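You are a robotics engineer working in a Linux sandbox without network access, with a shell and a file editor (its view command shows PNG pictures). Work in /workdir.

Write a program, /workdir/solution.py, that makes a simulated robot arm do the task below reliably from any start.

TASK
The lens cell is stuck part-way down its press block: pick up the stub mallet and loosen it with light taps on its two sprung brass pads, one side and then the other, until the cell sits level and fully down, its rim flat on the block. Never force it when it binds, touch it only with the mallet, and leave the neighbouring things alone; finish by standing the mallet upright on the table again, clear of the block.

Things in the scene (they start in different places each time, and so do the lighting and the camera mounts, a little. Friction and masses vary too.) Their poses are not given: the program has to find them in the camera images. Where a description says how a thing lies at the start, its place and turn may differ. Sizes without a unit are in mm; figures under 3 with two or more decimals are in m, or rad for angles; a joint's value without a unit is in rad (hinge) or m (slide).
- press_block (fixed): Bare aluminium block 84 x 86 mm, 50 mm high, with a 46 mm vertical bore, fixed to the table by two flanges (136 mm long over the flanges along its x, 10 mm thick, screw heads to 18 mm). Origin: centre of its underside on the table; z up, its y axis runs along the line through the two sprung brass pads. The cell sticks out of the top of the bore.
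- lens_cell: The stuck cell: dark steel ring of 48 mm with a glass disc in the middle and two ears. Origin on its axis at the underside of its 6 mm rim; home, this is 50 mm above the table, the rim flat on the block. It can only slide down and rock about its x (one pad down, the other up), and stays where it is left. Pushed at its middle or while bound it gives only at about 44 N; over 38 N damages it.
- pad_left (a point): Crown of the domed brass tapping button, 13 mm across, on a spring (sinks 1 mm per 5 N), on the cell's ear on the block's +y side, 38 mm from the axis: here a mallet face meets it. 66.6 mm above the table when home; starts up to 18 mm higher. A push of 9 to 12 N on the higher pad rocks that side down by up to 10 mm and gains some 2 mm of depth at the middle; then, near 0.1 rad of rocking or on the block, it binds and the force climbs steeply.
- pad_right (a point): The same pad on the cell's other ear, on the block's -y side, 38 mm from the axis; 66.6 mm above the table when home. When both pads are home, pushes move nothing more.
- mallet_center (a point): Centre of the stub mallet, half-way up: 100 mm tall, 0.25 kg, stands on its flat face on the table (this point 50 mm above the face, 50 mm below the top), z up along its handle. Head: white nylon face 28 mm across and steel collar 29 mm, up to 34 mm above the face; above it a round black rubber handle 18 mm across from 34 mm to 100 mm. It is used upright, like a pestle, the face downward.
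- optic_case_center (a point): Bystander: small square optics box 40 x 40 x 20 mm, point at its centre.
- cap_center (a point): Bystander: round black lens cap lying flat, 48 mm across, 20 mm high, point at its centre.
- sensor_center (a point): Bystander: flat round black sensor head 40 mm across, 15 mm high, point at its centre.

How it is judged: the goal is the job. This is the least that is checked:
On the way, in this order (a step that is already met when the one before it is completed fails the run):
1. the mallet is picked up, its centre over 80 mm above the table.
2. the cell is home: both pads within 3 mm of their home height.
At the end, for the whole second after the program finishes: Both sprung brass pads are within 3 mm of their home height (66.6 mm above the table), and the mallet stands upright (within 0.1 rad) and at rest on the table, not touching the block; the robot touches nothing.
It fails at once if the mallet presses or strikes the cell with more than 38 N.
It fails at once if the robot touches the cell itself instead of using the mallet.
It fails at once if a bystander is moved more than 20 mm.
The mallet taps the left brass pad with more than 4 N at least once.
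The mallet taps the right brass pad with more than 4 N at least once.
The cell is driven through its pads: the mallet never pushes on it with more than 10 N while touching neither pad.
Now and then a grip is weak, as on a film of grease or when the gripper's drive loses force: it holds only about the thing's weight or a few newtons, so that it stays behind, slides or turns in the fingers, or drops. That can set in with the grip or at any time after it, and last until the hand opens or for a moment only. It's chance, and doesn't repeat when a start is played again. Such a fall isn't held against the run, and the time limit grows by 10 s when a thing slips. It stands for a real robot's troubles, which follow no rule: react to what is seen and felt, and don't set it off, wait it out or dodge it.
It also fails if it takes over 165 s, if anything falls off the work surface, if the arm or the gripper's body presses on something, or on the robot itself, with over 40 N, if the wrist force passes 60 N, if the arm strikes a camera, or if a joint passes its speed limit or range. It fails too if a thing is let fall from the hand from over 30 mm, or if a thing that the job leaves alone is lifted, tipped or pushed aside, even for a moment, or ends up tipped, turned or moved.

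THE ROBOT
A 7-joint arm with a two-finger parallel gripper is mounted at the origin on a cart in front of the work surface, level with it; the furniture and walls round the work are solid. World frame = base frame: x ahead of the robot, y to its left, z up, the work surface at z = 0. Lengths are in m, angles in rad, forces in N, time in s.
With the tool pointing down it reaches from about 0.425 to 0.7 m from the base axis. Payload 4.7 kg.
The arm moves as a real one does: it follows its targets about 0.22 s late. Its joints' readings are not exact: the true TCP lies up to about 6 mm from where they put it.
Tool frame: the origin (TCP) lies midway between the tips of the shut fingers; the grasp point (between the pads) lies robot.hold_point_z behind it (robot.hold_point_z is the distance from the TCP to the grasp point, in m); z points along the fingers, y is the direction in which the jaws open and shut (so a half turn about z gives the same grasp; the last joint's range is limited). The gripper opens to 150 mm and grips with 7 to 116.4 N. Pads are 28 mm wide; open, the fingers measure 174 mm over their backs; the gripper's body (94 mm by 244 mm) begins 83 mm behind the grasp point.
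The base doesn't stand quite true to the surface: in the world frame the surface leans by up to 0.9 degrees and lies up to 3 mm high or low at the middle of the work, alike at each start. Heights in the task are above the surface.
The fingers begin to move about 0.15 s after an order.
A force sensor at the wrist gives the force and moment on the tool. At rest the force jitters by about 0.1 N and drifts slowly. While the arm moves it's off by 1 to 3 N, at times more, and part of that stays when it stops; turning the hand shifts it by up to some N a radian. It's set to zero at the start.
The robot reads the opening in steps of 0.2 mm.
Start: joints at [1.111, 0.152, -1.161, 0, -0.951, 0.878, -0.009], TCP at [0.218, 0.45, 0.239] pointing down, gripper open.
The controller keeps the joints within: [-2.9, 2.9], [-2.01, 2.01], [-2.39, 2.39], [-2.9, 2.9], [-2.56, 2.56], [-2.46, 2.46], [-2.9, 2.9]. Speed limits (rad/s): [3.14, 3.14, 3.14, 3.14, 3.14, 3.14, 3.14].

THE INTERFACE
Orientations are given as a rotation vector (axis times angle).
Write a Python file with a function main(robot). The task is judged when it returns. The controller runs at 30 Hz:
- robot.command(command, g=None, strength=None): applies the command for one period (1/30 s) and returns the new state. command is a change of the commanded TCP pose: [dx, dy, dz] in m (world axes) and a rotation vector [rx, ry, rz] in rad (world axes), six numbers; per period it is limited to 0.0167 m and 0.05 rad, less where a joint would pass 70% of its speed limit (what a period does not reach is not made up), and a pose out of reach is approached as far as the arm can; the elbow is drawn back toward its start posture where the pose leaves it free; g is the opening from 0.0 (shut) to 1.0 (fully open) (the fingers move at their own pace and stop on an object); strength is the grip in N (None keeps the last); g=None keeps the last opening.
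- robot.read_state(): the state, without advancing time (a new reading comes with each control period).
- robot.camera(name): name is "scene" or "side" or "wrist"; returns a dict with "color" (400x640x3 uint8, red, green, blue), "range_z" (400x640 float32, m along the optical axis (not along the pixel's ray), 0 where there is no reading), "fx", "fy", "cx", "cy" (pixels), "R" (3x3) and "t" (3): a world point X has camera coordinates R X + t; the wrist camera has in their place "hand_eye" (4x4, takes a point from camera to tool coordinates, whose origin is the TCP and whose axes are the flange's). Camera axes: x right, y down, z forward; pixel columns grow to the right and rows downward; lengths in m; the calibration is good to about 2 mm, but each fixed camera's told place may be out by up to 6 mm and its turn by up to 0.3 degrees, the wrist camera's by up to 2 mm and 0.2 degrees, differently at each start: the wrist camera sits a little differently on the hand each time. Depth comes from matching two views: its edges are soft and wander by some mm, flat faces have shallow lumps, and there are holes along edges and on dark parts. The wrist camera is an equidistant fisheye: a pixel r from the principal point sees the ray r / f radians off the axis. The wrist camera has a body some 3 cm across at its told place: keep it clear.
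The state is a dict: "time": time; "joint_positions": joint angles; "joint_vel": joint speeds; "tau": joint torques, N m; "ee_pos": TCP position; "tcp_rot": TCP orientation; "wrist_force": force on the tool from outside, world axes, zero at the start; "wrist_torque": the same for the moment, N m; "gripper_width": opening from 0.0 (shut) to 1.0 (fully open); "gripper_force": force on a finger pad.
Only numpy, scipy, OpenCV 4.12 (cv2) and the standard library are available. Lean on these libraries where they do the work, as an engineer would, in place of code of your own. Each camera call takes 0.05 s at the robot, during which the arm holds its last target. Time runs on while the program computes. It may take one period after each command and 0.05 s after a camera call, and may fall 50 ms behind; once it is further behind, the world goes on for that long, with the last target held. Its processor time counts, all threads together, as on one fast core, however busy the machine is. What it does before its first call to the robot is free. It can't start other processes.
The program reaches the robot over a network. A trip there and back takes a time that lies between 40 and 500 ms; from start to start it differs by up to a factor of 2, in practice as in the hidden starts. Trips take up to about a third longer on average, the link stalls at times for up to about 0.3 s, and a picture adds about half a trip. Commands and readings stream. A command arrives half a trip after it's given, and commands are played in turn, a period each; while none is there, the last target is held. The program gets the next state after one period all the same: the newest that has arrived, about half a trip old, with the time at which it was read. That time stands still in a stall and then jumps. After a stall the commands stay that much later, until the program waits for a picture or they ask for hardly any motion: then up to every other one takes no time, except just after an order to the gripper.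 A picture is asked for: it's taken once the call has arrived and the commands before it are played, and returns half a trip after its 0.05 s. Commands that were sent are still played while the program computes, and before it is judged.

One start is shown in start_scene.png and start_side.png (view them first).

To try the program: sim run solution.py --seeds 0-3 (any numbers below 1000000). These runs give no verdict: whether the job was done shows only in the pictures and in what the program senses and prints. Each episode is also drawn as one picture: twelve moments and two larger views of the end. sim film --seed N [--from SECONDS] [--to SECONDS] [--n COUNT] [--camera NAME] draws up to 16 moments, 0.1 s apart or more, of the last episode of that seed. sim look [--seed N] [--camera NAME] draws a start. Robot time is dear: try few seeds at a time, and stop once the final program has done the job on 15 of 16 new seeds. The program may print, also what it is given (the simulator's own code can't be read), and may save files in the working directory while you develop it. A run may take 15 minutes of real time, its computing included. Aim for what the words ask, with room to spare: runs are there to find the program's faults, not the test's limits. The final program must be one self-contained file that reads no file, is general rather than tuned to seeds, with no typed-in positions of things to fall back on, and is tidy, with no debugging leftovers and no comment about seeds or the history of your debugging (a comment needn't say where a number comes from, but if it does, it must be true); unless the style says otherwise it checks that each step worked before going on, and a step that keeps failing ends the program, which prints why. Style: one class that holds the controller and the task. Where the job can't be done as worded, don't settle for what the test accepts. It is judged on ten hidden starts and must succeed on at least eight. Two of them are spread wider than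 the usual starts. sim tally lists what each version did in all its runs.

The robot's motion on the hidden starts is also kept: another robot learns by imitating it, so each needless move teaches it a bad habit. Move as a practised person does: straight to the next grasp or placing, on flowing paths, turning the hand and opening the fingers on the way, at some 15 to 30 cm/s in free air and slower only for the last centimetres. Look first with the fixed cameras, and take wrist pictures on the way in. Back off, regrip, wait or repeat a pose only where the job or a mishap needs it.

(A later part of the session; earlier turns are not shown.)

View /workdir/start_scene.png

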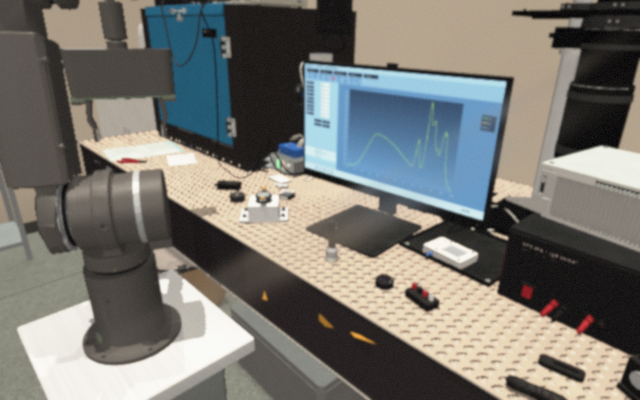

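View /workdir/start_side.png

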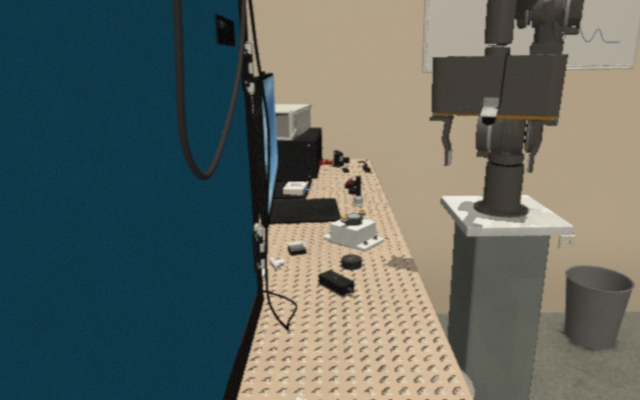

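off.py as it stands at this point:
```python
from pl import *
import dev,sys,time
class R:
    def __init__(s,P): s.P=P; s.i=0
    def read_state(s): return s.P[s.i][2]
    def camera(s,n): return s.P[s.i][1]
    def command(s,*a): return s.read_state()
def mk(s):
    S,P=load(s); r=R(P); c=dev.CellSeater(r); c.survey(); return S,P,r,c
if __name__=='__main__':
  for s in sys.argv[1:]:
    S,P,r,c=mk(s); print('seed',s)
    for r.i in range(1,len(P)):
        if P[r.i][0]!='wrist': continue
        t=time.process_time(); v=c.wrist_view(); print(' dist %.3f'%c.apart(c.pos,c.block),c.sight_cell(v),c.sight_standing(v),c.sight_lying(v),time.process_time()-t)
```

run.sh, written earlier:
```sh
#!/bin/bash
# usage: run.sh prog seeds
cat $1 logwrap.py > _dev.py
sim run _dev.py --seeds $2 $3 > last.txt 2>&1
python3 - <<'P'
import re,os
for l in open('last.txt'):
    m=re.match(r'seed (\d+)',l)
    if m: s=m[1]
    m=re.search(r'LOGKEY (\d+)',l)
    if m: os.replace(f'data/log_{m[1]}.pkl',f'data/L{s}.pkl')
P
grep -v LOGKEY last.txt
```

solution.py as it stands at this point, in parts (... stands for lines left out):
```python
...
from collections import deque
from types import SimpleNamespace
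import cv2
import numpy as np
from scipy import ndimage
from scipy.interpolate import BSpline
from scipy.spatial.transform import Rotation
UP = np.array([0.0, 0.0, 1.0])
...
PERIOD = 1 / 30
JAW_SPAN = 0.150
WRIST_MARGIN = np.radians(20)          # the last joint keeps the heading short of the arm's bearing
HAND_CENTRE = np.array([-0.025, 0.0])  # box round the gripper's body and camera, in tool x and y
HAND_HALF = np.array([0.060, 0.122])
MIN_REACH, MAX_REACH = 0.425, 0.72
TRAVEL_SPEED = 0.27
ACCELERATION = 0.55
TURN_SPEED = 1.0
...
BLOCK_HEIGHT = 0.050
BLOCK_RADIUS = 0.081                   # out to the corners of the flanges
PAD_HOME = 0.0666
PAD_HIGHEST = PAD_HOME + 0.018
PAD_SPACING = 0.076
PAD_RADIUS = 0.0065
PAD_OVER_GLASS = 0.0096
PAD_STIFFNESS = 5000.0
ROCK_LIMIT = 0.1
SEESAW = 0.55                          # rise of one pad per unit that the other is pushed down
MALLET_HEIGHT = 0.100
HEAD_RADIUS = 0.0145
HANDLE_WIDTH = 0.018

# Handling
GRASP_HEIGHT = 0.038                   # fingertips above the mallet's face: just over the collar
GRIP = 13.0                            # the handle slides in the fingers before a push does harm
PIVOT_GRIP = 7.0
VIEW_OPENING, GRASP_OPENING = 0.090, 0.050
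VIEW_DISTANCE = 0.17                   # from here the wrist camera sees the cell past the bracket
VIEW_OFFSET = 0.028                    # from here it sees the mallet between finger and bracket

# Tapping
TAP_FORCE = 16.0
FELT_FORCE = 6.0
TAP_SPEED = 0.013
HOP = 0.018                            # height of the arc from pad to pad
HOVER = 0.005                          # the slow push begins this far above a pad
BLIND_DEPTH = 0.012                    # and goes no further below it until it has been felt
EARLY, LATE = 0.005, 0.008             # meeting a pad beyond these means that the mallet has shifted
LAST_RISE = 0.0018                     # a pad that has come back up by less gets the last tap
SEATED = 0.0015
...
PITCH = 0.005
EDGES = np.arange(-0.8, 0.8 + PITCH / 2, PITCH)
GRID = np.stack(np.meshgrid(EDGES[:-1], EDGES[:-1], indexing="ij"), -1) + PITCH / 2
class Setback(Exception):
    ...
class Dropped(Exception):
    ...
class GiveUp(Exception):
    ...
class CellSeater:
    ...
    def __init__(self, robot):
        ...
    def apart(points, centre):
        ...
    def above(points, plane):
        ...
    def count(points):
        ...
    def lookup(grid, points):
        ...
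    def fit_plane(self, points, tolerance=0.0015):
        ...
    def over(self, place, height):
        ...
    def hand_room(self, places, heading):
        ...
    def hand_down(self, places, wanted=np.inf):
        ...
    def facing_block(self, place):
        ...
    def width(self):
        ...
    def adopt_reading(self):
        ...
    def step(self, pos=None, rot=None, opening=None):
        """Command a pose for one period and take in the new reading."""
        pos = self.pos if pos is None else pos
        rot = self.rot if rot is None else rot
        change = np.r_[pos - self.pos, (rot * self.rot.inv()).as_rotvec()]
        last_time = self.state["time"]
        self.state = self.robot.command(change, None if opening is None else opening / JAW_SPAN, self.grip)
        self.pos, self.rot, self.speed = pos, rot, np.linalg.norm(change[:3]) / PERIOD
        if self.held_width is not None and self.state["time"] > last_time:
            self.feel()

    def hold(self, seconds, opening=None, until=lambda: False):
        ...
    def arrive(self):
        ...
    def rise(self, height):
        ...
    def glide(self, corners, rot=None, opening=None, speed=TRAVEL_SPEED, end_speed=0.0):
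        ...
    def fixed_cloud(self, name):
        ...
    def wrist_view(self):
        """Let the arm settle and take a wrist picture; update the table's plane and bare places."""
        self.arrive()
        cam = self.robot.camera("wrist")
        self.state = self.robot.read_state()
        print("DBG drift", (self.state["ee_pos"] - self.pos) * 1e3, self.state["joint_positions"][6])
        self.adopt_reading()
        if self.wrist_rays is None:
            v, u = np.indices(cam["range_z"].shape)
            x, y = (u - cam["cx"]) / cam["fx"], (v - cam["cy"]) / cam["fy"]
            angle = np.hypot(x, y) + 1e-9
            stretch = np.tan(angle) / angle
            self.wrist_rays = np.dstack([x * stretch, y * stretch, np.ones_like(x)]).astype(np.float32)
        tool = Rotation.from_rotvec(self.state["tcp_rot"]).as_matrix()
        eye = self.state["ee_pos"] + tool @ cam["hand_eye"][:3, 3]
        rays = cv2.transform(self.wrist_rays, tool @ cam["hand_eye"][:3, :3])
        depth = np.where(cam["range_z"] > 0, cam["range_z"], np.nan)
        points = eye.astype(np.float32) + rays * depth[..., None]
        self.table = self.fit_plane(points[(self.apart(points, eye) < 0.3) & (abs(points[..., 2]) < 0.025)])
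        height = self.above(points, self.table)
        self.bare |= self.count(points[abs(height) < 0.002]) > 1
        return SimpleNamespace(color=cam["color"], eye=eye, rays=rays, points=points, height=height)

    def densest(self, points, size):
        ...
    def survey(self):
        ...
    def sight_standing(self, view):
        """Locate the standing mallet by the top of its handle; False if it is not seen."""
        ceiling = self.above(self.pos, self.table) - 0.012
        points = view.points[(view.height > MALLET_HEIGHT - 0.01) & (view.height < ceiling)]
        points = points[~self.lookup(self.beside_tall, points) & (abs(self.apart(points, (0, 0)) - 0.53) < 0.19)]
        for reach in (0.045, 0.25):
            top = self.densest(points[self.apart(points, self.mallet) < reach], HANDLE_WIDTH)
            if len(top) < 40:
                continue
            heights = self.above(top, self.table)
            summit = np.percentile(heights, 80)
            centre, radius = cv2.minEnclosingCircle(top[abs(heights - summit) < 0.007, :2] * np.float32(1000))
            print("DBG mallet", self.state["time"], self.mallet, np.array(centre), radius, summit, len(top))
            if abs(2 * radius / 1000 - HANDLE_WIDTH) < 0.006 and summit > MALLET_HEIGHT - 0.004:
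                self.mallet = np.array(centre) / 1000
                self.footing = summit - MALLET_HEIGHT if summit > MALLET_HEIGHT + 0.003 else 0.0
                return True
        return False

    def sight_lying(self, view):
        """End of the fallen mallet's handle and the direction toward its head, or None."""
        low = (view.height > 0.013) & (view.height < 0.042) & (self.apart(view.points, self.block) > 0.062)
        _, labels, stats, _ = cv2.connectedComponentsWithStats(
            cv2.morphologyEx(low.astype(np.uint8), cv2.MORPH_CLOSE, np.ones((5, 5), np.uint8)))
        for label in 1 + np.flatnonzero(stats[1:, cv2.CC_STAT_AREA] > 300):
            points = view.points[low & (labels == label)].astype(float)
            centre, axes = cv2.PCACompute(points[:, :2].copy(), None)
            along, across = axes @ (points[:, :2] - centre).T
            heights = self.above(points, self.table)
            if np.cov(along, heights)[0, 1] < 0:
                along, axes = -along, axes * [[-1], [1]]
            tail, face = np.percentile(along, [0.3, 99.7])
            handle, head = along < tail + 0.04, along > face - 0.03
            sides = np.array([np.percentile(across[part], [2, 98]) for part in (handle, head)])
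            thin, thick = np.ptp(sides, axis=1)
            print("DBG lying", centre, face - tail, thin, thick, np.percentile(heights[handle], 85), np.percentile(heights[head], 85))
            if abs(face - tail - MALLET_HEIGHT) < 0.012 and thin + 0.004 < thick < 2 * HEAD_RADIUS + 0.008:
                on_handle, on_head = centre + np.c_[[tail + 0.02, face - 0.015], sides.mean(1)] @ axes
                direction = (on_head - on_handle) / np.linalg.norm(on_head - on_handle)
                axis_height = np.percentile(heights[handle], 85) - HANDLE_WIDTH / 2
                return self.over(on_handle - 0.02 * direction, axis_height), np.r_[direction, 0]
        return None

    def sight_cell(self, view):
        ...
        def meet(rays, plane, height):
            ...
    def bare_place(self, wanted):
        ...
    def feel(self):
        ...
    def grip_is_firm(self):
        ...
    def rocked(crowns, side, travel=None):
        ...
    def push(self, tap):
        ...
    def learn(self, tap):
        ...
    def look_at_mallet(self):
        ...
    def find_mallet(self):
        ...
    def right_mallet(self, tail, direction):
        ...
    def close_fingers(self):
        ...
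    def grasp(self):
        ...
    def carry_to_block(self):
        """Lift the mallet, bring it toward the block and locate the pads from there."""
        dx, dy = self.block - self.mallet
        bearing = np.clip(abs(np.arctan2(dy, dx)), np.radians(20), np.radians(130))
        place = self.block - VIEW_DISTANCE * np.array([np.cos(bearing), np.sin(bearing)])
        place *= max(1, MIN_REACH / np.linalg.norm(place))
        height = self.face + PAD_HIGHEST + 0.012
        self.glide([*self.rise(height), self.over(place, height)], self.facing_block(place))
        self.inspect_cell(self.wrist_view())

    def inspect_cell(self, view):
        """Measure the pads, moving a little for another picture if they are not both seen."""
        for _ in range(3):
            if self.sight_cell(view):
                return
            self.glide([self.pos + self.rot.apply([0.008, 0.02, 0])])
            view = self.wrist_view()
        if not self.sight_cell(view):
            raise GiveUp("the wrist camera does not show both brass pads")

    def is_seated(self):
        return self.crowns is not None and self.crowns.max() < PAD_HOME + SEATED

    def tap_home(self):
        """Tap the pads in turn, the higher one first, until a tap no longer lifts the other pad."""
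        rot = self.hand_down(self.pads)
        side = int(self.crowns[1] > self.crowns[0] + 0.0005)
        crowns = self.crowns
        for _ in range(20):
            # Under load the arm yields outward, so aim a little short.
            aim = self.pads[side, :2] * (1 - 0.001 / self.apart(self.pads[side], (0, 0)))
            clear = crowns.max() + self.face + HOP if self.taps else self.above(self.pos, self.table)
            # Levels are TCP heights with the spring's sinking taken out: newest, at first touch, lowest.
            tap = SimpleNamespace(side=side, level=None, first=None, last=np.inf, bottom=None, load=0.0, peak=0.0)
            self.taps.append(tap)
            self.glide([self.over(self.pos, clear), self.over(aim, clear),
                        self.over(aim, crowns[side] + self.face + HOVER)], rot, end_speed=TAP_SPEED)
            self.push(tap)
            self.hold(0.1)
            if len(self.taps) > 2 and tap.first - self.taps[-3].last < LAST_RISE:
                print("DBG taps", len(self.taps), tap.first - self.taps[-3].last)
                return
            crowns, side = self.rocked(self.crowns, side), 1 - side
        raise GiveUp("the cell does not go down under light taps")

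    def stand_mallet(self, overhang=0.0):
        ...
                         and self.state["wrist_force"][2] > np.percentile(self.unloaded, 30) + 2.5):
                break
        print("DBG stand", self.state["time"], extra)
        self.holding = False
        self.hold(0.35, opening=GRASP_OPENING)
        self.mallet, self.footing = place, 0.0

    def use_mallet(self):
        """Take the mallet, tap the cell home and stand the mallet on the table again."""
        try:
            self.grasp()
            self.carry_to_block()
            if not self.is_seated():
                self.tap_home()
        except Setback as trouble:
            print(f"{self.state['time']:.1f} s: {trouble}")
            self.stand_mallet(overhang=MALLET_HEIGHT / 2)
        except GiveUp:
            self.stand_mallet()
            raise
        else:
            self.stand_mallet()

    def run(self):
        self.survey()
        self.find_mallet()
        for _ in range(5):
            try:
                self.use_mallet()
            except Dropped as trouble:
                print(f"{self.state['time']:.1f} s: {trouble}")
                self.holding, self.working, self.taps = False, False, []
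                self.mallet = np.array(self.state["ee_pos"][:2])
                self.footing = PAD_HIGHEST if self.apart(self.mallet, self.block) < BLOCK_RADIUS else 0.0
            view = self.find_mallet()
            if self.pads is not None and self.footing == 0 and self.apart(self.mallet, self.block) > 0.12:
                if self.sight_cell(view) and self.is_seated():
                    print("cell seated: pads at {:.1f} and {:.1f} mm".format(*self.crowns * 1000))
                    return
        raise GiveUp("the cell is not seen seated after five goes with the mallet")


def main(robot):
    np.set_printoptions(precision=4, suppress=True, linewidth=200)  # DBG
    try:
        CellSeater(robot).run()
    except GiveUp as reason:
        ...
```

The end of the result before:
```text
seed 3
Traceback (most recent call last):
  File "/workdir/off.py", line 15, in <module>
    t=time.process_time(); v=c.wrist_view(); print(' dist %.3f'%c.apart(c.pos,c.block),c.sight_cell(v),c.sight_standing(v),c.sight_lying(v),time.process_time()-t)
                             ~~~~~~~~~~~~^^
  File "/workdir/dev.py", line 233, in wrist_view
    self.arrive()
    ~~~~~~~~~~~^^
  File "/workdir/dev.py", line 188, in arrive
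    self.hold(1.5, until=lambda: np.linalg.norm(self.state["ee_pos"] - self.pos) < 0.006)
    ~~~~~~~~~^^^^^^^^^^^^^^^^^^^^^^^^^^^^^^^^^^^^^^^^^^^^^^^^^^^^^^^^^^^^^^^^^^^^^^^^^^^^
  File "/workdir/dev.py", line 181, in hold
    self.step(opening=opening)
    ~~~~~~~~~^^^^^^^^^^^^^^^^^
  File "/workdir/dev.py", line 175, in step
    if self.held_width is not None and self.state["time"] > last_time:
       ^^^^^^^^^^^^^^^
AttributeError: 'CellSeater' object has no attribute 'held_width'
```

```bash
cd /workdir; sed -i 's/if self.held_width is not None and/if self.holding and/' dev.py; python3 off.py 3 4 5 6 7 8 | grep -v drift | cut -c1-170
```

```text
seed 3
DBG mallet 5.9417 [ 0.5242 -0.1669] [ 522.9797 -171.7993] 8.99932861328125 0.10057285590694603 278
DBG lying [[0.647 0.258]] 0.05818871868492539 0.046080121760706735 0.04401480295867819 0.020935103742960277 0.020997877993694555
DBG lying [[ 0.3961 -0.1952]] 0.037261190327191274 0.03352860426314838 0.033851119845780306 0.015673486068400456 0.015713680700979695
DBG lying [[ 0.5198 -0.1681]] 0.03621936050154241 0.028458844405488758 0.025146762749157232 0.035047285010864 0.03506725174427994
DBG lying [[ 0.4547 -0.3011]] 0.06741127131781344 0.031727345129581544 0.030937421428565523 0.027270823680785497 0.027991807765469813
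 dist 0.377 False True None 0.18263906200000002
DBG cell 11.9833 [0.5006 0.2319] [0.5034 0.2391] [0.0762 0.0801] 0.07673143197349092 0.0503216395049975 [113 129] 57.0 [ 0.0088  0.0049 -0.0118]
DBG mallet 11.9833 [ 0.523  -0.1718] [487.5013  55.0272] 12.057562828063965 0.118797906888137 77
DBG lying [[0.4214 0.3866]] 0.0519292103494632 0.04295513930633169 0.042442169713752295 0.02050281508572004 0.020557627181104328
DBG lying [[0.5248 0.5101]] 0.08977260393322287 0.043573780669148826 0.0420101002367446 0.023863288243450943 0.02424558977118511
DBG lying [[ 0.3955 -0.1928]] 0.039475299668807834 0.03301091307507603 0.03346846961637946 0.015922570674148095 0.015955366248262246
DBG lying [[ 0.4547 -0.2998]] 0.0793272271538228 0.03159626881626441 0.0283256143510796 0.028536125259807192 0.027385603955666898
DBG lying [[ 0.5509 -0.5715]] 0.15434985088447967 0.013453991504969658 0.0390715974673972 0.026110786961446395 0.040873498199590096
 dist 0.171 True False None 0.173960514
DBG cell 38.175 [0.5034 0.2391] [0.5035 0.2402] [0.0669 0.0668] 0.07739295230221628 0.05021678544013106 [172 208] 56.0 [ 0.0103  0.0046 -0.0117]
DBG lying [[0.4207 0.3854]] 0.05530888621362599 0.04060984445353073 0.041252395655930425 0.020635844208433275 0.02046098567824545
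DBG lying [[ 0.3932 -0.191 ]] 0.0662329069488114 0.027966885371052012 0.018891538526035097 0.015667079172043148 0.018416822161419166
 dist 0.171 True False None 0.04344027600000011
DBG cell 42.5083 [0.5035 0.2402] [0.504  0.2387] [0.067  0.0665] 0.07738870431740633 0.050273463476958234 [122 147] 56.0 [ 0.0096  0.0044 -0.0115]
DBG mallet 42.5083 [ 0.523  -0.1718] [462.5132  68.9479] 6.623927116394043 0.10079654711694264 101
DBG lying [[0.4215 0.3862]] 0.05033974128138616 0.042854681943325146 0.04384136511500163 0.020483402064334185 0.02046389370080492
DBG lying [[0.5259 0.5123]] 0.08993942474317031 0.042734876745799434 0.04382071199383161 0.02396320755968527 0.024055543579661057
DBG lying [[0.457  0.0748]] 0.032174342782735926 0.027428555891125854 0.02749501489634 0.03543323835454354 0.03582237960768838
DBG lying [[0.7354 0.5397]] 0.11992347637079567 0.057207486761588655 0.07147317701660448 0.019534930891890723 0.030062669415714144
DBG lying [[ 0.3947 -0.1929]] 0.03885948354112881 0.031079445668620177 0.031846964890783286 0.015513731557128433 0.015479492383818419
 dist 0.145 True True None 0.04732191699999988
seed 4
DBG mallet 4.5583 [0.4606 0.033 ] [457.9927  28.2302] 8.903695106506348 0.10011017666922573 274
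DBG lying [[0.4873 0.417 ]] 0.05315782289961286 0.04112007721352691 0.04230109313165175 0.020529615814137352 0.020361106620745195
DBG lying [[0.5215 0.5105]] 0.08361800854889223 0.04269741079299437 0.04430554080757468 0.024050933022157453 0.02399643600622927
DBG lying [[0.4532 0.0317]] 0.029560627372693393 0.025984222383998605 0.025984222383998605 0.035845744789213076 0.035845744789213076
DBG lying [[0.5727 0.3588]] 0.04787104022234524 0.04106584158003944 0.041978017113428946 0.020817119113560663 0.02083103244155969
DBG lying [[ 0.4356 -0.221 ]] 0.0380274238535301 0.03313022528539374 0.03342182926767291 0.015621873945912136 0.015637601996827174
DBG lying [[ 0.4477 -0.305 ]] 0.0845029244676887 0.017449909366501287 0.027899588220439413 0.026032273329278485 0.027247991777858454
 dist 0.207 False True None 0.13853906900000013
DBG cell 9.7083 [0.5894 0.2278] [0.5931 0.2319] [0.0768 0.0766] 0.07714070262084931 0.04996647916615122 [130 104] 50.0 [ 0.0093  0.0054 -0.0126]
DBG mallet 9.7083 [0.458  0.0282] [479.0333  86.8243] 6.364307403564453 0.11983288250132457 44
DBG lying [[ 0.0472 -0.0272]] 0.1781748236625717 0.03258524164679537 0.034876342424023085 0.02209534492940435 0.02027611545800942
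DBG lying [[0.4884 0.4196]] 0.05125313440642351 0.041396089796378974 0.04259947491142925 0.02054538534241126 0.020535009614172393
DBG lying [[0.5322 0.5007]] 0.06308402581531067 0.043445867927970734 0.04134429645458229 0.02429364843781549 0.024290977993427
DBG lying [[0.5739 0.3598]] 0.05068024916132176 0.04173263478466428 0.041441347967764275 0.0208398333608246 0.02085817677841936
DBG lying [[0.7638 0.4515]] 0.13877093089078524 0.05837931421463685 0.09156462619998654 0.028151803320118712 0.038524816394076296
 dist 0.170 True True None 0.18442881300000002
DBG cell 37.5917 [0.5931 0.2319] [0.5937 0.2318] [0.0671 0.0667] 0.07750574558876379 0.049966433421247874 [158 205] 42.0 [ 0.0061  0.004  -0.0105]
DBG lying [[0.5722 0.3612]] 0.050678437565133405 0.040173703885949166 0.039114229480401726 0.021020426857770932 0.021066560543835846
DBG lying [[0.054  0.0069]] 0.1496227038622605 0.043802036187784305 0.0461773444762034 0.0174209966998314 0.01728439288569458
 dist 0.171 True False None 0.07715609000000012
DBG cell 41.4333 [0.5937 0.2318] [0.5941 0.2323] [0.0665 0.0672] 0.07646801235603147 0.05001496376372942 [120 130] 37.0 [ 0.0091  0.0059 -0.0122]
DBG mallet 41.4333 [0.479  0.0868] [430.9604 172.2355] 8.671162605285645 0.10029692541601781 314
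DBG lying [[0.493  0.4129]] 0.04981115214415372 0.02383591266082177 0.023819002449593146 0.020676288625440728 0.020691224127413862
DBG lying [[0.7703 0.4655]] 0.2384215872098137 0.09500512766677274 0.04734577940839655 0.035481356999731296 0.029597311360803714
DBG lying [[0.5747 0.3621]] 0.04937009178654933 0.04004201287525201 0.040689587725949355 0.021037026432688878 0.021120833858540917
DBG lying [[0.0357 0.0228]] 0.15438911682679524 0.10315410540934863 0.12875618824856738 0.02660606330367611 0.02136195404586907
DBG lying [[0.4313 0.1797]] 0.030952079794151842 0.020332827913692567 0.020430058104769975 0.035616318573438645 0.035725307664710625
 dist 0.144 True True None 0.04886706399999996
seed 5
DBG cell 5.6667 [0.5174 0.229 ] [0.5311 0.238 ] [0.0792 0.0779] 0.07562813341336395 0.05011966859247066 [41 90] 40.0 [ 0.0087  0.0082 -0.0145]
DBG mallet 5.6667 [ 0.4842 -0.2003] [ 478.8727 -200.9834] 8.333013534545898 0.10079170348699369 290
DBG lying [[0.6033 0.3545]] 0.1173190353732857 0.03900220027959321 0.019363760573345504 0.020832316278657188 0.03817376581157558
DBG lying [[ 0.3879 -0.1997]] 0.03714873113454964 0.03416821652435546 0.03453936001629493 0.016006139498941536 0.016036874279404777
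DBG lying [[ 0.4767 -0.1977]] 0.046977612949617956 0.027887547473598142 0.026655325406704594 0.03661362704538198 0.03521783842901659
DBG lying [[ 0.4478 -0.2966]] 0.0698872776931081 0.018093595977224597 0.019177445384420188 0.023624610824838535 0.029634735930875032
 dist 0.406 True True None 0.18309774999999995
DBG cell 11.9333 [0.5311 0.238 ] [0.5275 0.2369] [0.0791 0.0779] 0.0768087565878671 0.05022139789263495 [113 149] 48.0 [ 0.0095  0.0069 -0.0144]
DBG lying [[0.4331 0.4148]] 0.05409676602019689 0.04261792460067995 0.041490313410150886 0.02047551941642464 0.020578793732753144
DBG lying [[0.5261 0.512 ]] 0.09010383194040353 0.04179610909615913 0.04267828008353774 0.024365252080487995 0.023861935986807855
DBG lying [[ 0.3866 -0.1989]] 0.03932887465358487 0.03223508554163813 0.03259084671552186 0.015738359237726228 0.015758954101477523
DBG lying [[0.601  0.3586]] 0.05764682883467462 0.04677216779171639 0.04383004125056772 0.02092254007416398 0.021008908971176403
DBG lying [[ 0.4535 -0.2982]] 0.0786880576721381 0.03196057603934516 0.033310859937316584 0.02804656178620516 0.02800876125646421
 dist 0.183 True False None 0.15666487100000026
DBG cell 53.7833 [0.5275 0.2369] [0.5282 0.2378] [0.0668 0.0667] 0.07761255887879112 0.05043940316267241 [174 245] 44.0 [ 0.0088  0.0075 -0.0135]
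DBG lying [[0.4338 0.4145]] 0.05289941350255818 0.04278291172771473 0.04470087355001143 0.02085897712976501 0.02074136960011716
DBG lying [[0.6001 0.3594]] 0.059175547104472564 0.04426364923858672 0.042295217553621645 0.0210611517373837 0.020935078426114608
 dist 0.172 True False None 0.06733260999999979
DBG cell 58.125 [0.5282 0.2378] [0.5282 0.2368] [0.0671 0.0665] 0.0771970447047733 0.050438106412145065 [135 158] 43.0 [ 0.0086  0.0062 -0.0137]
DBG lying [[0.4339 0.4141]] 0.0496668311603855 0.04128683106994738 0.04330713168555733 0.020837044439202503 0.02075836519933206
DBG lying [[0.5235 0.5143]] 0.08779691850926269 0.04369976244525147 0.039052227752313554 0.024487002445295565 0.024773299499532945
DBG lying [[0.6025 0.3596]] 0.05723845500551357 0.045170493060225476 0.0456198542266268 0.021218543145487795 0.021288120154613954
DBG lying [[0.4571 0.0844]] 0.03846739411641278 0.026629619780995074 0.024002298969125212 0.03567841853453058 0.03561773395670068
DBG lying [[0.7458 0.4707]] 0.1324528681603951 0.02480901067800711 0.036033994635815754 0.028878317557585062 0.032014113029476224
 dist 0.146 True False None 0.045437472000000145
seed 6
DBG cell 4.9583 [0.443  0.2683] [0.4474 0.2859] [0.0809 0.0756] 0.08009772496979689 0.05003711993052235 [ 88 109] 55.0 [ 0.0087  0.0055 -0.0088]
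DBG mallet 4.9583 [ 0.4645 -0.0265] [463.4327 -26.7767] 8.91196346282959 0.09999475830535277 291
DBG lying [[0.4523 0.4066]] 0.09698741341068362 0.04149242858497406 0.043516101261441884 0.020548262271876064 0.03550750873359207
DBG lying [[0.5265 0.5046]] 0.08927173546012003 0.04064803732203731 0.026443989660696277 0.024040849396514203 0.02392490656043335
DBG lying [[ 0.4579 -0.0241]] 0.028328426110578682 0.021391011673529532 0.021391011673529532 0.03576089513785194 0.03576089513785194
DBG lying [[ 0.4135 -0.2044]] 0.03533374073650206 0.03317828301076394 0.03384641063061204 0.015680991848647147 0.01568795386093123
DBG lying [[0.7443 0.4503]] 0.08694695863887453 0.030140391691318283 0.026481305355090343 0.03467344617962971 0.03553201497208157
DBG lying [[0.6411 0.2628]] 0.0656308134906956 0.022535861390069467 0.02204681709601692 0.021062051936676932 0.021130096290884637
 dist 0.270 True True None 0.18937270500000025
DBG cell 10.2917 [0.4474 0.2859] [0.4474 0.2851] [0.0799 0.0771] 0.07689946639960313 0.049756277397939565 [133 103] 57.0 [ 0.0115  0.0054 -0.0096]
DBG mallet 10.2917 [ 0.4634 -0.0268] [444.2367  90.0057] 9.816911697387695 0.11805426480450112 94
DBG lying [[0.4531 0.4148]] 0.049688830838155285 0.043045214293979756 0.04273038948972747 0.020405246491659937 0.020393993880014005
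DBG lying [[0.5233 0.5065]] 0.0877879636512001 0.047249012384482356 0.04420441307098041 0.023720240417030802 0.023730328588354492
DBG lying [[ 0.4152 -0.2027]] 0.03916561103011566 0.032904006251686574 0.03320851688979312 0.015463532508222019 0.015508050263994199
DBG lying [[ 0.4546 -0.2975]] 0.07986607891706121 0.03180537885248301 0.030904805534096292 0.027790360621688343 0.0275088260216009
 dist 0.187 True True None 0.16879166000000012
DBG cell 34.0333 [0.4474 0.2851] [0.4468 0.2851] [0.0668 0.0665] 0.07686684886460682 0.04985879755930168 [159 215] 55.0 [ 0.0111  0.0051 -0.0094]
DBG lying [[0.4512 0.4137]] 0.05347847567792953 0.0423616979516767 0.04338895431554431 0.02030680184824766 0.02038439596062486
 dist 0.170 True False None 0.04440300399999986
DBG cell 38.3417 [0.4468 0.2851] [0.4475 0.2843] [0.0668 0.0664] 0.07681597676305339 0.04975790173047469 [108 136] 54.0 [ 0.0113  0.0045 -0.009 ]
DBG mallet 38.3417 [0.4442 0.09  ] [416.9862 116.6855] 8.451850891113281 0.09994912650423986 283
DBG lying [[0.4521 0.4141]] 0.05061896665436193 0.041408826107361796 0.042434264112456044 0.020535587380277245 0.02041384463885802
DBG lying [[0.5229 0.5101]] 0.08575599257989104 0.04501967358882159 0.04301760109444404 0.02403604055522869 0.024178428827607953
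DBG lying [[0.4109 0.1204]] 0.028427374372175834 0.0171368234211173 0.0171368234211173 0.03526450466328171 0.03526450466328171
 dist 0.143 True True None 0.04332609499999984
seed 7
DBG cell 5.1 [0.4613 0.2462] [0.4746 0.2562] [0.0792 0.0795] 0.07645671582277334 0.05015732874844442 [158 114] 57.0 [ 0.0111  0.0066 -0.0113]
DBG mallet 5.1 [0.4363 0.0838] [435.5586  82.1845] 9.086374282836914 0.10022073287757195 311
DBG lying [[0.4291 0.4113]] 0.047793641507657955 0.042388189497102866 0.0435610603082939 0.020762956244947253 0.020749473653042104
DBG lying [[0.4297 0.0849]] 0.030015742679046747 0.019325497784724383 0.019326761794815416 0.03501561977751179 0.03501796309292417
DBG lying [[0.5228 0.5083]] 0.08515656458000934 0.045557950476814 0.040783878818698244 0.02418843399509767 0.024287073755561658
DBG lying [[ 0.4546 -0.2965]] 0.10249242678456455 0.03223397547392568 0.031912699462224095 0.02698983462652165 0.018756188872789518
 dist 0.136 True True None 0.17015268299999997
DBG cell 10.025 [0.4746 0.2562] [0.4746 0.2566] [0.0793 0.0795] 0.0764216294001248 0.049987685037456056 [137 103] 58.0 [ 0.0121  0.0063 -0.0116]
DBG mallet 10.025 [0.4356 0.0822] [422.0867  68.2754] 8.54041576385498 0.12040442299273671 52
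DBG lying [[0.4302 0.411 ]] 0.050007306343181276 0.04027679000414987 0.041669260640138955 0.02056896746126254 0.020466130331951153
DBG lying [[0.5265 0.5076]] 0.08672591396476392 0.04757650981997356 0.043246246728054244 0.024600586732151947 0.024115574375418274
 dist 0.182 True True None 0.15408043700000018
DBG cell 47.4 [0.4746 0.2566] [0.4743 0.2572] [0.0669 0.0665] 0.07710098323487036 0.04990691257131444 [220 143] 53.0 [ 0.0127  0.0066 -0.0119]
DBG lying [[0.4279 0.4101]] 0.05437372493599621 0.04046212648727074 0.04199152947708387 0.020403447046940686 0.02048026936424935
 dist 0.186 True False None 0.07158607499999992
DBG cell 51.5333 [0.4743 0.2572] [0.4751 0.2563] [0.0666 0.0669] 0.07633166407834986 0.04999651193051649 [145 111] 55.0 [ 0.0117  0.0065 -0.0114]
DBG mallet 51.5333 [0.4221 0.0683] [420.1266  77.5272] 9.152131080627441 0.10042102755477805 334
DBG lying [[0.429  0.4118]] 0.051030194669202944 0.04158408047299123 0.04295973343995952 0.02034650607041305 0.020506426560443887
DBG lying [[0.5239 0.5077]] 0.08536313272095931 0.042380265420590375 0.04342591068846807 0.023782031468505934 0.02371916588495564
DBG lying [[0.4159 0.0811]] 0.029819061875937847 0.02567144818791464 0.025677262663572044 0.03496048779319073 0.03496540684097069
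 dist 0.160 True True None 0.04421379500000011
seed 8
DBG cell 5.3167 [0.4841 0.1887] [0.4824 0.2015] [0.08   0.0758] 0.0771279750846314 0.04988600574956513 [ 98 122] 56.0 [ 0.0097  0.0081 -0.0098]
DBG mallet 5.3167 [ 0.4544 -0.0505] [445.2111 -52.6111] 8.871064186096191 0.09981014411441322 291
DBG lying [[0.4006 0.428 ]] 0.05735619470860974 0.04546065625693451 0.04342288890790694 0.02062662024869655 0.020698648852287328
DBG lying [[0.5249 0.4945]] 0.08611498768317208 0.028640413529690673 0.017434794030124802 0.023556949387490398 0.02209004120915074
DBG lying [[ 0.4421 -0.0478]] 0.029793129454777294 0.022499371484735308 0.022410592871365848 0.03511773673139124 0.035125721476105196
DBG lying [[0.64   0.2872]] 0.05133339263451549 0.04799778899971295 0.0482997148898064 0.02058725659429502 0.02081201315570049
DBG lying [[ 0.4177 -0.2129]] 0.038614570393762246 0.0326722412777855 0.03338885408798818 0.015538515477810795 0.015572115665861301
 dist 0.214 True True None 0.17876897700000027
DBG cell 10.65 [0.4824 0.2015] [0.4823 0.2013] [0.0786 0.0767] 0.07541984320677583 0.049824364445673675 [109 130] 61.0 [ 0.0106  0.0079 -0.01  ]
DBG lying [[0.4003 0.4291]] 0.05245980272105903 0.0456424690095944 0.04356293563351843 0.02045833491629809 0.020626753420343064
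DBG lying [[0.5264 0.5022]] 0.07946517389785385 0.023897127421764003 0.04645150642807433 0.02354852915054386 0.0242025754242837
DBG lying [[ 0.4173 -0.2118]] 0.03787798060145991 0.03237676209956093 0.03279865095652407 0.015624873774299268 0.01563634362725981
 dist 0.183 True False None 0.155204887
```

```bash
cd /workdir; cat > ed.py <<'E'
s=open('dev.py').read()
def rep(a,b):
    global s
    assert s.count(a)==1,a
    s=s.replace(a,b)
def between(a,b,new):
    global s
    i=s.index(a); j=s.index(b,i) if b else len(s); s=s[:i]+new+s[j:]
def save():
    open('dev.py','w').write(s)
    open('solution.py','w').write(''.join(l for l in s.splitlines(True) if 'DBG' not in l))
E
python3 - <<'E'
from ed import *
rep('''        depth = np.where(cam["range_z"] > 0, cam["range_z"], np.nan)
        points = eye.astype(np.float32) + rays * depth[..., None]
''','''        points = eye.astype(np.float32) + rays * cam["range_z"][..., None]
        seen = cam["range_z"] > 0
        hand = cv2.dilate((seen & (points[..., 2] > self.pos[2] - 0.003)).astype(np.uint8), np.ones((7, 7)))
        points[~seen | (hand > 0)] = np.nan
''')
rep("< reach], HANDLE_WIDTH)\n            if len(top) < 40:","< reach], 0.025)\n            if len(top) < 60:")
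rep("and summit > MALLET_HEIGHT - 0.004:","and MALLET_HEIGHT - 0.004 < summit < ceiling - 0.005:")
rep('''        low = (view.height > 0.013) & (view.height < 0.042) & (self.apart(view.points, self.block) > 0.062)
''','''        low = (view.height > 0.013) & (view.height < 0.042)
        low &= (self.apart(view.points, self.block) > 0.062) & (self.apart(view.points, view.eye) < 0.33)
''')
rep('''            points = view.points[low & (labels == label)].astype(float)
''','''            mask = low & (labels == label)
            points, brightness = view.points[mask].astype(float), view.color[mask].min(1)
''')
rep('''            if abs(face - tail - MALLET_HEIGHT) < 0.012 and thin + 0.004 < thick < 2 * HEAD_RADIUS + 0.008:
''','''            print("DBG bright", np.median(brightness[head]), np.median(brightness[handle]))
            if (abs(face - tail - MALLET_HEIGHT) < 0.012 and abs(thin - HANDLE_WIDTH) < 0.007
                    and abs(thick - 2 * HEAD_RADIUS) < 0.007
                    and np.median(brightness[head]) > 1.5 * np.median(brightness[handle])):
''')
rep('''        height = self.face + PAD_HIGHEST + 0.012
        self.glide([*self.rise(height), self.over(place, height)], self.facing_block(place))
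        self.inspect_cell(self.wrist_view())
''','''        self.glide([*self.rise(CARRY_HEIGHT), self.over(place, CARRY_HEIGHT)], self.facing_block(place))
        for retries in (3, 2, 1, 0):
            if self.sight_cell(self.wrist_view()):
                return
            if retries:
                self.glide([self.pos + self.rot.apply([0.008, 0.02, 0])])
        raise GiveUp("the wrist camera does not show both brass pads")
''')
between("    def inspect_cell","    def is_seated","")
rep("PIVOT_GRIP = 7.0\n","PIVOT_GRIP = 7.0\nCARRY_HEIGHT = GRASP_HEIGHT + PAD_HIGHEST + 0.014\n")
rep('''            clear = crowns.max() + self.face + HOP if self.taps else self.above(self.pos, self.table)
''','''            clear = crowns.max() + self.face + HOP if self.taps else CARRY_HEIGHT
            lift = [self.over(self.pos, clear)] if self.taps else self.rise(clear)
''')
rep('''[self.over(self.pos, clear), self.over(aim, clear),
                        self.over(aim, crowns[side] + self.face + HOVER)], rot, end_speed=TAP_SPEED)''','''[*lift, self.over(aim, clear), self.over(aim, crowns[side] + self.face + HOVER)],
                       rot, end_speed=TAP_SPEED)''')
rep("    def use_mallet(self):","    def use_mallet(self, cell_seen):")
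rep("            self.carry_to_block()\n","            if not cell_seen:\n                self.carry_to_block()\n")
between("    def run(self):","\n\ndef main",'''    def run(self):
        self.survey()
        for goes_left in range(5, -1, -1):
            view = self.find_mallet()
            distance = self.apart(self.mallet, self.block)
            cell_seen = (distance < 0.27 or self.pads is not None) and self.sight_cell(view)
            if cell_seen and self.is_seated() and self.footing == 0 and distance > BLOCK_RADIUS + 0.03:
                print("cell seated: pads at {:.1f} and {:.1f} mm".format(*self.crowns * 1000))
                return
            if not goes_left:
                raise GiveUp("the cell is not seen seated after five goes with the mallet")
            try:
                self.use_mallet(cell_seen and distance < 0.27)
            except Dropped as trouble:
                print(f"{self.state['time']:.1f} s: {trouble}")
                self.holding, self.working, self.taps = False, False, []
                self.mallet = np.array(self.state["ee_pos"][:2])
                self.footing = PAD_HIGHEST if self.apart(self.mallet, self.block) < BLOCK_RADIUS else 0.0
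''')
rep("return self.crowns is not None and self.crowns.max()","return self.crowns.max()")
save()
E
./run.sh dev.py 8-15 | grep -v "drawn\|printed\|DBG drift" | cut -c1-150
```

```text
seed 8: ran (37.43 s, 0.11 s of it while the program computed)
  peaks (forces smoothed over 0.04 s; joint_speed as a share of its limit): {'wrist_N': 14.22, 'joint_speed': 0.42}
    DBG mallet 5.5 [ 0.4544 -0.0505] [444.7617 -52.4491] 8.405068397521973 0.10004178139328715 302
    DBG cell 5.5 [0.4841 0.1887] [0.4824 0.2015] [0.0798 0.0759] 0.07677219390101801 0.050024795789128135 [ 98 123] 56.0 [ 0.0102  0.0079 -0.0101]
    DBG grasp 7.9083 0.017552680714857296 13.00386518239975
    DBG tap t=13.3 side 0 expected 79.8 first 79.8 last 72.4 bottom 65.1 peak 15.7 face 37.3 k 2.20
    DBG tap t=16.4 side 1 expected 79.9 first 80.5 last 69.7 bottom 62.9 peak 16.5 face 37.3 k 2.20
    DBG tap t=19.7 side 0 expected 78.4 first 78.0 last 67.6 bottom 60.5 peak 15.9 face 37.3 k 2.17
    DBG tap t=22.7 side 1 expected 75.4 first 75.5 last 66.3 bottom 59.7 peak 15.9 face 37.3 k 2.31
    DBG tap t=25.5 side 0 expected 72.9 first 71.7 last 66.9 bottom 59.4 peak 15.9 face 37.0 k 2.21
    DBG tap t=28.1 side 1 expected 69.2 first 69.6 last 66.5 bottom 59.8 peak 16.8 face 37.0 k 2.34
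    DBG taps 7 0.0006616646651083496
    DBG room 0.045
    DBG stand 32.6417 0.0
    DBG mallet 35.8 [ 0.4075 -0.1225] [ 408.7519 -123.7112] 8.471860885620117 0.09987110262747416 280
    DBG cell 35.8 [0.4824 0.2015] [0.4833 0.2002] [0.0673 0.0661] 0.07722026114353742 0.04994520395044203 [77 96] 46.0 [ 0.0116  0.0074 -0.0104]
    cell seated: pads at 67.3 and 66.1 mm
seed 9: ran (39.72 s, 0.12 s of it while the program computed)
  peaks (forces smoothed over 0.04 s; joint_speed as a share of its limit): {'wrist_N': 15.75, 'joint_speed': 0.49}
    DBG mallet 5.0917 [0.4546 0.0643] [458.4783  59.9304] 8.235769271850586 0.1001247674483491 300
    DBG cell 5.0917 [0.5046 0.243 ] [0.5137 0.253 ] [0.077  0.0788] 0.07665139116263638 0.04999379457701197 [100 103] 59.0 [ 0.0078  0.0075 -0.0099]
    DBG grasp 7.425 0.017552680714857296 12.953088283538818
    DBG tap t=12.9 side 1 expected 78.8 first 78.8 last 72.5 bottom 65.5 peak 13.9 face 37.7 k 2.20
    DBG tap t=16.1 side 0 expected 80.5 first 79.7 last 70.0 bottom 63.1 peak 14.9 face 37.7 k 2.20
    DBG tap t=19.2 side 1 expected 77.8 first 78.0 last 67.1 bottom 60.2 peak 14.6 face 37.7 k 2.09
    DBG tap t=22.4 side 0 expected 76.0 first 74.9 last 66.1 bottom 59.3 peak 13.8 face 37.7 k 2.19
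    DBG tap t=25.1 side 1 expected 72.3 first 73.1 last 65.9 bottom 59.0 peak 15.8 face 37.2 k 2.11
    DBG tap t=27.9 side 0 expected 71.3 first 69.9 last 67.1 bottom 59.0 peak 16.6 face 36.5 k 2.10
    DBG tap t=30.5 side 1 expected 68.2 first 68.8 last 67.0 bottom 59.3 peak 16.9 face 36.5 k 2.21
    DBG taps 8 0.0012280980437507083
    DBG room 0.045
    DBG stand 34.9167 0.0
    DBG mallet 38.0917 [ 0.4225 -0.0475] [423.3208 -48.1978] 8.76615047454834 0.10019922626307627 352
    DBG cell 38.0917 [0.5137 0.253 ] [0.5141 0.2532] [0.0668 0.0672] 0.07665083571261706 0.0500805573966563 [74 79] 59.0 [ 0.0068  0.0082 -0.0094]
    cell seated: pads at 66.8 and 67.2 mm
seed 10: ran (41.56 s, 0.07 s of it while the program computed)
  peaks (forces smoothed over 0.04 s; joint_speed as a share of its limit): {'wrist_N': 15.72, 'joint_speed': 0.3}
    DBG mallet 5.8917 [ 0.4997 -0.1927] [ 495.7514 -200.642 ] 8.609245300292969 0.10028478061546345 268
    DBG grasp 8.15 0.017552680714857296 12.966374158859253
    DBG cell 11.575 [0.4833 0.173 ] [0.4873 0.173 ] [0.0767 0.0792] 0.07661175166036446 0.05012770228889156 [150 118] 74.0 [ 0.0075  0.0051 -0.0115]
    DBG tap t=16.1 side 1 expected 79.2 first 79.2 last 72.6 bottom 65.4 peak 13.2 face 38.6 k 2.20
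    DBG tap t=19.2 side 0 expected 80.4 first 79.9 last 70.6 bottom 63.2 peak 12.8 face 38.6 k 2.20
    DBG tap t=22.2 side 1 expected 77.7 first 77.9 last 66.8 bottom 60.2 peak 14.9 face 38.6 k 2.01
    DBG tap t=25.4 side 0 expected 76.7 first 73.5 last 66.2 bottom 58.3 peak 17.7 face 38.6 k 1.93
    DBG tap t=28.2 side 1 expected 71.2 first 71.1 last 66.4 bottom 59.1 peak 15.5 face 38.2 k 2.13
    DBG tap t=30.7 side 0 expected 69.3 first 69.5 last 66.5 bottom 58.9 peak 13.0 face 38.0 k 2.07
    DBG tap t=33.2 side 1 expected 68.3 first 69.0 last 66.8 bottom 59.0 peak 16.0 face 38.0 k 2.12
    DBG taps 8 0.0015517247225219494
    DBG room 0.045
    DBG stand 37.05 0.0
    DBG mallet 39.9667 [ 0.4675 -0.0275] [466.6157 -29.2139] 9.063528060913086 0.10018452189040843 269
    DBG cell 39.9667 [0.4873 0.173 ] [0.4881 0.1728] [0.0669 0.067 ] 0.07673715880773255 0.05004338122273462 [147 115] 73.0 [ 0.0082  0.0048 -0.0117]
    cell seated: pads at 66.9 and 67.0 mm
seed 11: ran (39.15 s, 0.13 s of it while the program computed)
  peaks (forces smoothed over 0.04 s; joint_speed as a share of its limit): {'wrist_N': 14.52, 'joint_speed': 0.48}
    DBG mallet 4.825 [0.4239 0.036 ] [427.7492  36.5479] 8.897233009338379 0.10031945734502001 274
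    DBG cell 4.825 [0.4893 0.2112] [0.5075 0.2219] [0.0791 0.0761] 0.07659262848497199 0.050277979849198774 [137 105] 60.0 [ 0.0103  0.0085 -0.0133]
    DBG grasp 7.1 0.017552680714857296 12.963304817676544
    DBG tap t=12.6 side 0 expected 79.1 first 79.1 last 71.8 bottom 65.0 peak 14.2 face 37.5 k 2.20
    DBG tap t=15.9 side 1 expected 80.1 first 79.0 last 69.6 bottom 62.6 peak 14.4 face 37.5 k 2.20
    DBG tap t=19.1 side 0 expected 77.0 first 77.5 last 67.8 bottom 59.8 peak 12.6 face 37.5 k 2.14
    DBG tap t=22.0 side 1 expected 74.9 first 74.7 last 65.8 bottom 59.1 peak 12.9 face 37.5 k 2.13
    DBG tap t=25.0 side 0 expected 73.6 first 74.0 last 66.8 bottom 57.8 peak 14.6 face 36.7 k 1.82
    DBG tap t=27.5 side 1 expected 70.6 first 70.9 last 66.4 bottom 58.7 peak 14.1 face 36.7 k 2.02
    DBG tap t=30.1 side 0 expected 69.4 first 69.8 last 67.1 bottom 57.3 peak 17.5 face 36.5 k 1.71
    DBG taps 8 0.0016602224726173787
    DBG room 0.020615528128088305
    DBG stand 34.325 0.0
    DBG mallet 37.4833 [0.4825 0.0125] [483.3995  11.4961] 8.924935340881348 0.10034921684990651 262
    DBG cell 37.4833 [0.5075 0.2219] [0.5068 0.2215] [0.0671 0.0672] 0.07623771726377367 0.0500972003039282 [133 101] 61.0 [ 0.0109  0.0088 -0.0138]
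    cell seated: pads at 67.1 and 67.2 mm
seed 12: ran (34.93 s, 0.06 s of it while the program computed)
  peaks (forces smoothed over 0.04 s; joint_speed as a share of its limit): {'wrist_N': 14.47, 'joint_speed': 0.34}
    DBG mallet 5.6083 [ 0.3746 -0.1915] [ 373.2618 -186.7371] 8.733327865600586 0.09965397590247861 271
    DBG grasp 7.9333 0.017552680714857296 12.933851599227637
    DBG cell 11.7583 [0.4694 0.2309] [0.4755 0.243 ] [0.0763 0.0767] 0.07620442724443204 0.049861261777342014 [135 104] 46.0 [ 0.0088  0.0047 -0.0071]
    DBG tap t=16.2 side 0 expected 76.3 first 76.3 last 71.2 bottom 64.1 peak 16.6 face 38.3 k 2.20
    DBG tap t=19.4 side 1 expected 79.5 first 79.2 last 68.6 bottom 62.0 peak 15.1 face 38.3 k 2.20
    DBG tap t=22.6 side 0 expected 77.0 first 75.7 last 66.4 bottom 59.6 peak 14.5 face 38.3 k 2.27
    DBG tap t=25.6 side 1 expected 73.9 first 74.3 last 65.9 bottom 59.5 peak 14.4 face 38.1 k 2.24
    DBG taps 5 0.00019782565906020788
    DBG room 0.045
    DBG stand 30.1333 0.0
    DBG mallet 33.3167 [0.4625 0.0425] [464.3174  41.4227] 8.644861221313477 0.0994217751316522 291
    DBG cell 33.3167 [0.4755 0.243 ] [0.4757 0.243 ] [0.0673 0.0659] 0.07718766422777246 0.04974781696918882 [129 109] 47.0 [ 0.0083  0.0044 -0.0071]
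    cell seated: pads at 67.3 and 65.9 mm
seed 13: ran (37.63 s, 0.12 s of it while the program computed)
  peaks (forces smoothed over 0.04 s; joint_speed as a share of its limit): {'wrist_N': 13.76, 'joint_speed': 0.48}
    DBG mallet 4.4833 [0.4547 0.1061] [456.0822 105.1253] 8.867049217224121 0.09997088306387446 274
    DBG cell 4.4833 [0.4894 0.2461] [0.4962 0.2652] [0.0772 0.0789] 0.07652021868647275 0.049978621954735444 [130 116] 52.0 [ 0.0083  0.0084 -0.0097]
    DBG grasp 6.7333 0.017552680714857296 12.99349531531334
    DBG tap t=12.0 side 1 expected 78.9 first 78.9 last 72.7 bottom 65.6 peak 13.8 face 37.4 k 2.20
    DBG tap t=15.1 side 0 expected 80.7 first 80.1 last 70.9 bottom 63.3 peak 12.6 face 37.4 k 2.20
    DBG tap t=18.1 side 1 expected 77.7 first 77.8 last 67.5 bottom 60.7 peak 15.3 face 37.4 k 2.08
    DBG tap t=21.3 side 0 expected 76.6 first 75.9 last 66.3 bottom 58.2 peak 16.4 face 37.4 k 1.90
    DBG tap t=24.1 side 1 expected 73.1 first 73.3 last 66.3 bottom 59.2 peak 14.8 face 37.0 k 2.16
    DBG tap t=26.7 side 0 expected 70.8 first 71.1 last 67.1 bottom 58.4 peak 14.5 face 36.7 k 1.96
    DBG tap t=29.1 side 1 expected 68.8 first 69.5 last 66.8 bottom 59.1 peak 15.4 face 36.7 k 2.13
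    DBG taps 8 0.001560678152360176
    DBG room 0.044721359549995794
    DBG stand 33.2583 0.0
    DBG mallet 36.0417 [ 0.4275 -0.0025] [426.4336  -1.9851] 9.465521812438965 0.09987415291514486 362
    DBG cell 36.0417 [0.4962 0.2652] [0.4968 0.2651] [0.0665 0.0677] 0.07614064140000026 0.049915178957835094 [107  87] 52.0 [ 0.0077  0.0088 -0.0091]
    cell seated: pads at 66.5 and 67.7 mm
seed 14: ran (41.57 s, 0.12 s of it while the program computed)
  peaks (forces smoothed over 0.04 s; joint_speed as a share of its limit): {'wrist_N': 15.66, 'joint_speed': 0.34}
    DBG mallet 5.75 [ 0.4395 -0.1661] [ 443.2119 -171.6431] 8.559181213378906 0.1009510749331464 311
    DBG grasp 8.0083 0.017552680714857296 12.968039363622665
    DBG cell 11.5 [0.4634 0.2122] [0.4746 0.2135] [0.0769 0.0782] 0.07685893504273625 0.05041475162389359 [110  99] 69.0 [ 0.0082  0.0053 -0.0124]
    DBG tap t=16.3 side 1 expected 78.2 first 78.2 last 71.7 bottom 65.2 peak 15.8 face 38.0 k 2.20
    DBG tap t=19.3 side 0 expected 80.4 first 79.5 last 69.3 bottom 62.6 peak 15.4 face 38.0 k 2.20
    DBG tap t=22.4 side 1 expected 77.3 first 77.7 last 67.3 bottom 60.3 peak 16.9 face 38.0 k 2.30
    DBG tap t=25.2 side 0 expected 75.0 first 74.9 last 66.0 bottom 59.5 peak 15.3 face 38.0 k 2.25
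    DBG tap t=27.9 side 1 expected 72.9 first 73.1 last 66.9 bottom 59.8 peak 15.1 face 37.3 k 2.35
    DBG tap t=30.4 side 0 expected 70.0 first 70.3 last 66.6 bottom 59.7 peak 15.7 face 37.3 k 2.30
    DBG tap t=32.9 side 1 expected 69.0 first 69.5 last 66.8 bottom 59.4 peak 13.6 face 37.3 k 2.23
    DBG taps 8 0.0008117159093872922
    DBG room 0.045
    DBG stand 36.9167 0.0
    DBG mallet 39.9583 [0.4625 0.0125] [461.0674  11.7221] 8.62205696105957 0.10074995928665786 299
    DBG cell 39.9583 [0.4746 0.2135] [0.4744 0.2131] [0.0675 0.0662] 0.07732468970251069 0.050304494649392933 [111  97] 68.0 [ 0.0081  0.0053 -0.0123]
    cell seated: pads at 67.5 and 66.2 mm
seed 15: ran (54.43 s, 0.12 s of it while the program computed)
  peaks (forces smoothed over 0.04 s; joint_speed as a share of its limit): {'wrist_N': 18.7, 'joint_speed': 0.31}
    DBG mallet 5.3917 [ 0.4778 -0.1774] [ 476.3802 -173.7493] 8.493569374084473 0.09982848995268014 311
    DBG grasp 7.6917 0.017552680714857296 12.91203714441508
    DBG cell 11.2833 [0.4304 0.227 ] [0.4366 0.238 ] [0.0766 0.0785] 0.07677506971794168 0.04996323051345586 [133 108] 50.0 [ 0.0122  0.0045 -0.01  ]
    DBG tap t=15.9 side 1 expected 78.5 first 78.5 last 72.1 bottom 65.1 peak 14.0 face 38.4 k 2.20
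    DBG tap t=18.7 side 0 expected 80.1 first 80.0 last 70.6 bottom 62.8 peak 13.4 face 38.4 k 2.20
    DBG tap t=21.6 side 1 expected 77.3 first 77.3 last 67.0 bottom 60.4 peak 14.0 face 38.4 k 2.09
    DBG tap t=24.9 side 0 expected 76.3 first 73.7 last 66.3 bottom 58.3 peak 15.1 face 38.4 k 1.92
    DBG tap t=27.4 side 1 expected 71.4 first 71.6 last 66.6 bottom 59.0 peak 15.6 face 38.1 k 2.10
    DBG tap t=29.8 side 0 expected 69.4 first 70.2 last 66.6 bottom 58.2 peak 16.7 face 38.1 k 1.90
    DBG taps 7 0.0016859185362138457
    DBG room 0.045
    DBG stand 34.0583 0.0
    DBG mallet 37.05 [0.4625 0.0425] [460.6046  40.0412] 8.845755577087402 0.09997586218490817 319
    DBG cell 37.05 [0.4366 0.238 ] [0.4369 0.2376] [0.0684 0.0658] 0.07728638095436421 0.04999507304827547 [139 117] 50.0 [ 0.012   0.004  -0.0099]
    DBG grasp 39.1583 0.0177667377967458 12.824368234723806
    DBG tap t=43.9 side 0 expected 68.4 first 68.4 last 66.7 bottom 58.2 peak 21.6 face 38.2 k 1.95
    DBG tap t=46.3 side 1 expected 66.6 first 67.6 last 66.3 bottom 58.9 peak 14.8 face 38.3 k 2.08
    DBG taps 3 0.0009383668934082184
    DBG room 0.045
    DBG stand 50.0 0.0
    DBG mallet 52.8167 [0.4625 0.0425] [461.4621  40.3037] 8.383305549621582 0.09997933752826273 299
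    DBG cell 52.8167 [0.4369 0.2376] [0.4365 0.2377] [0.0666 0.0669] 0.07618722093450386 0.04999168356175595 [141 115] 50.0 [ 0.0115  0.0043 -0.0098]
    cell seated: pads at 66.6 and 66.9 mm
8 run
```

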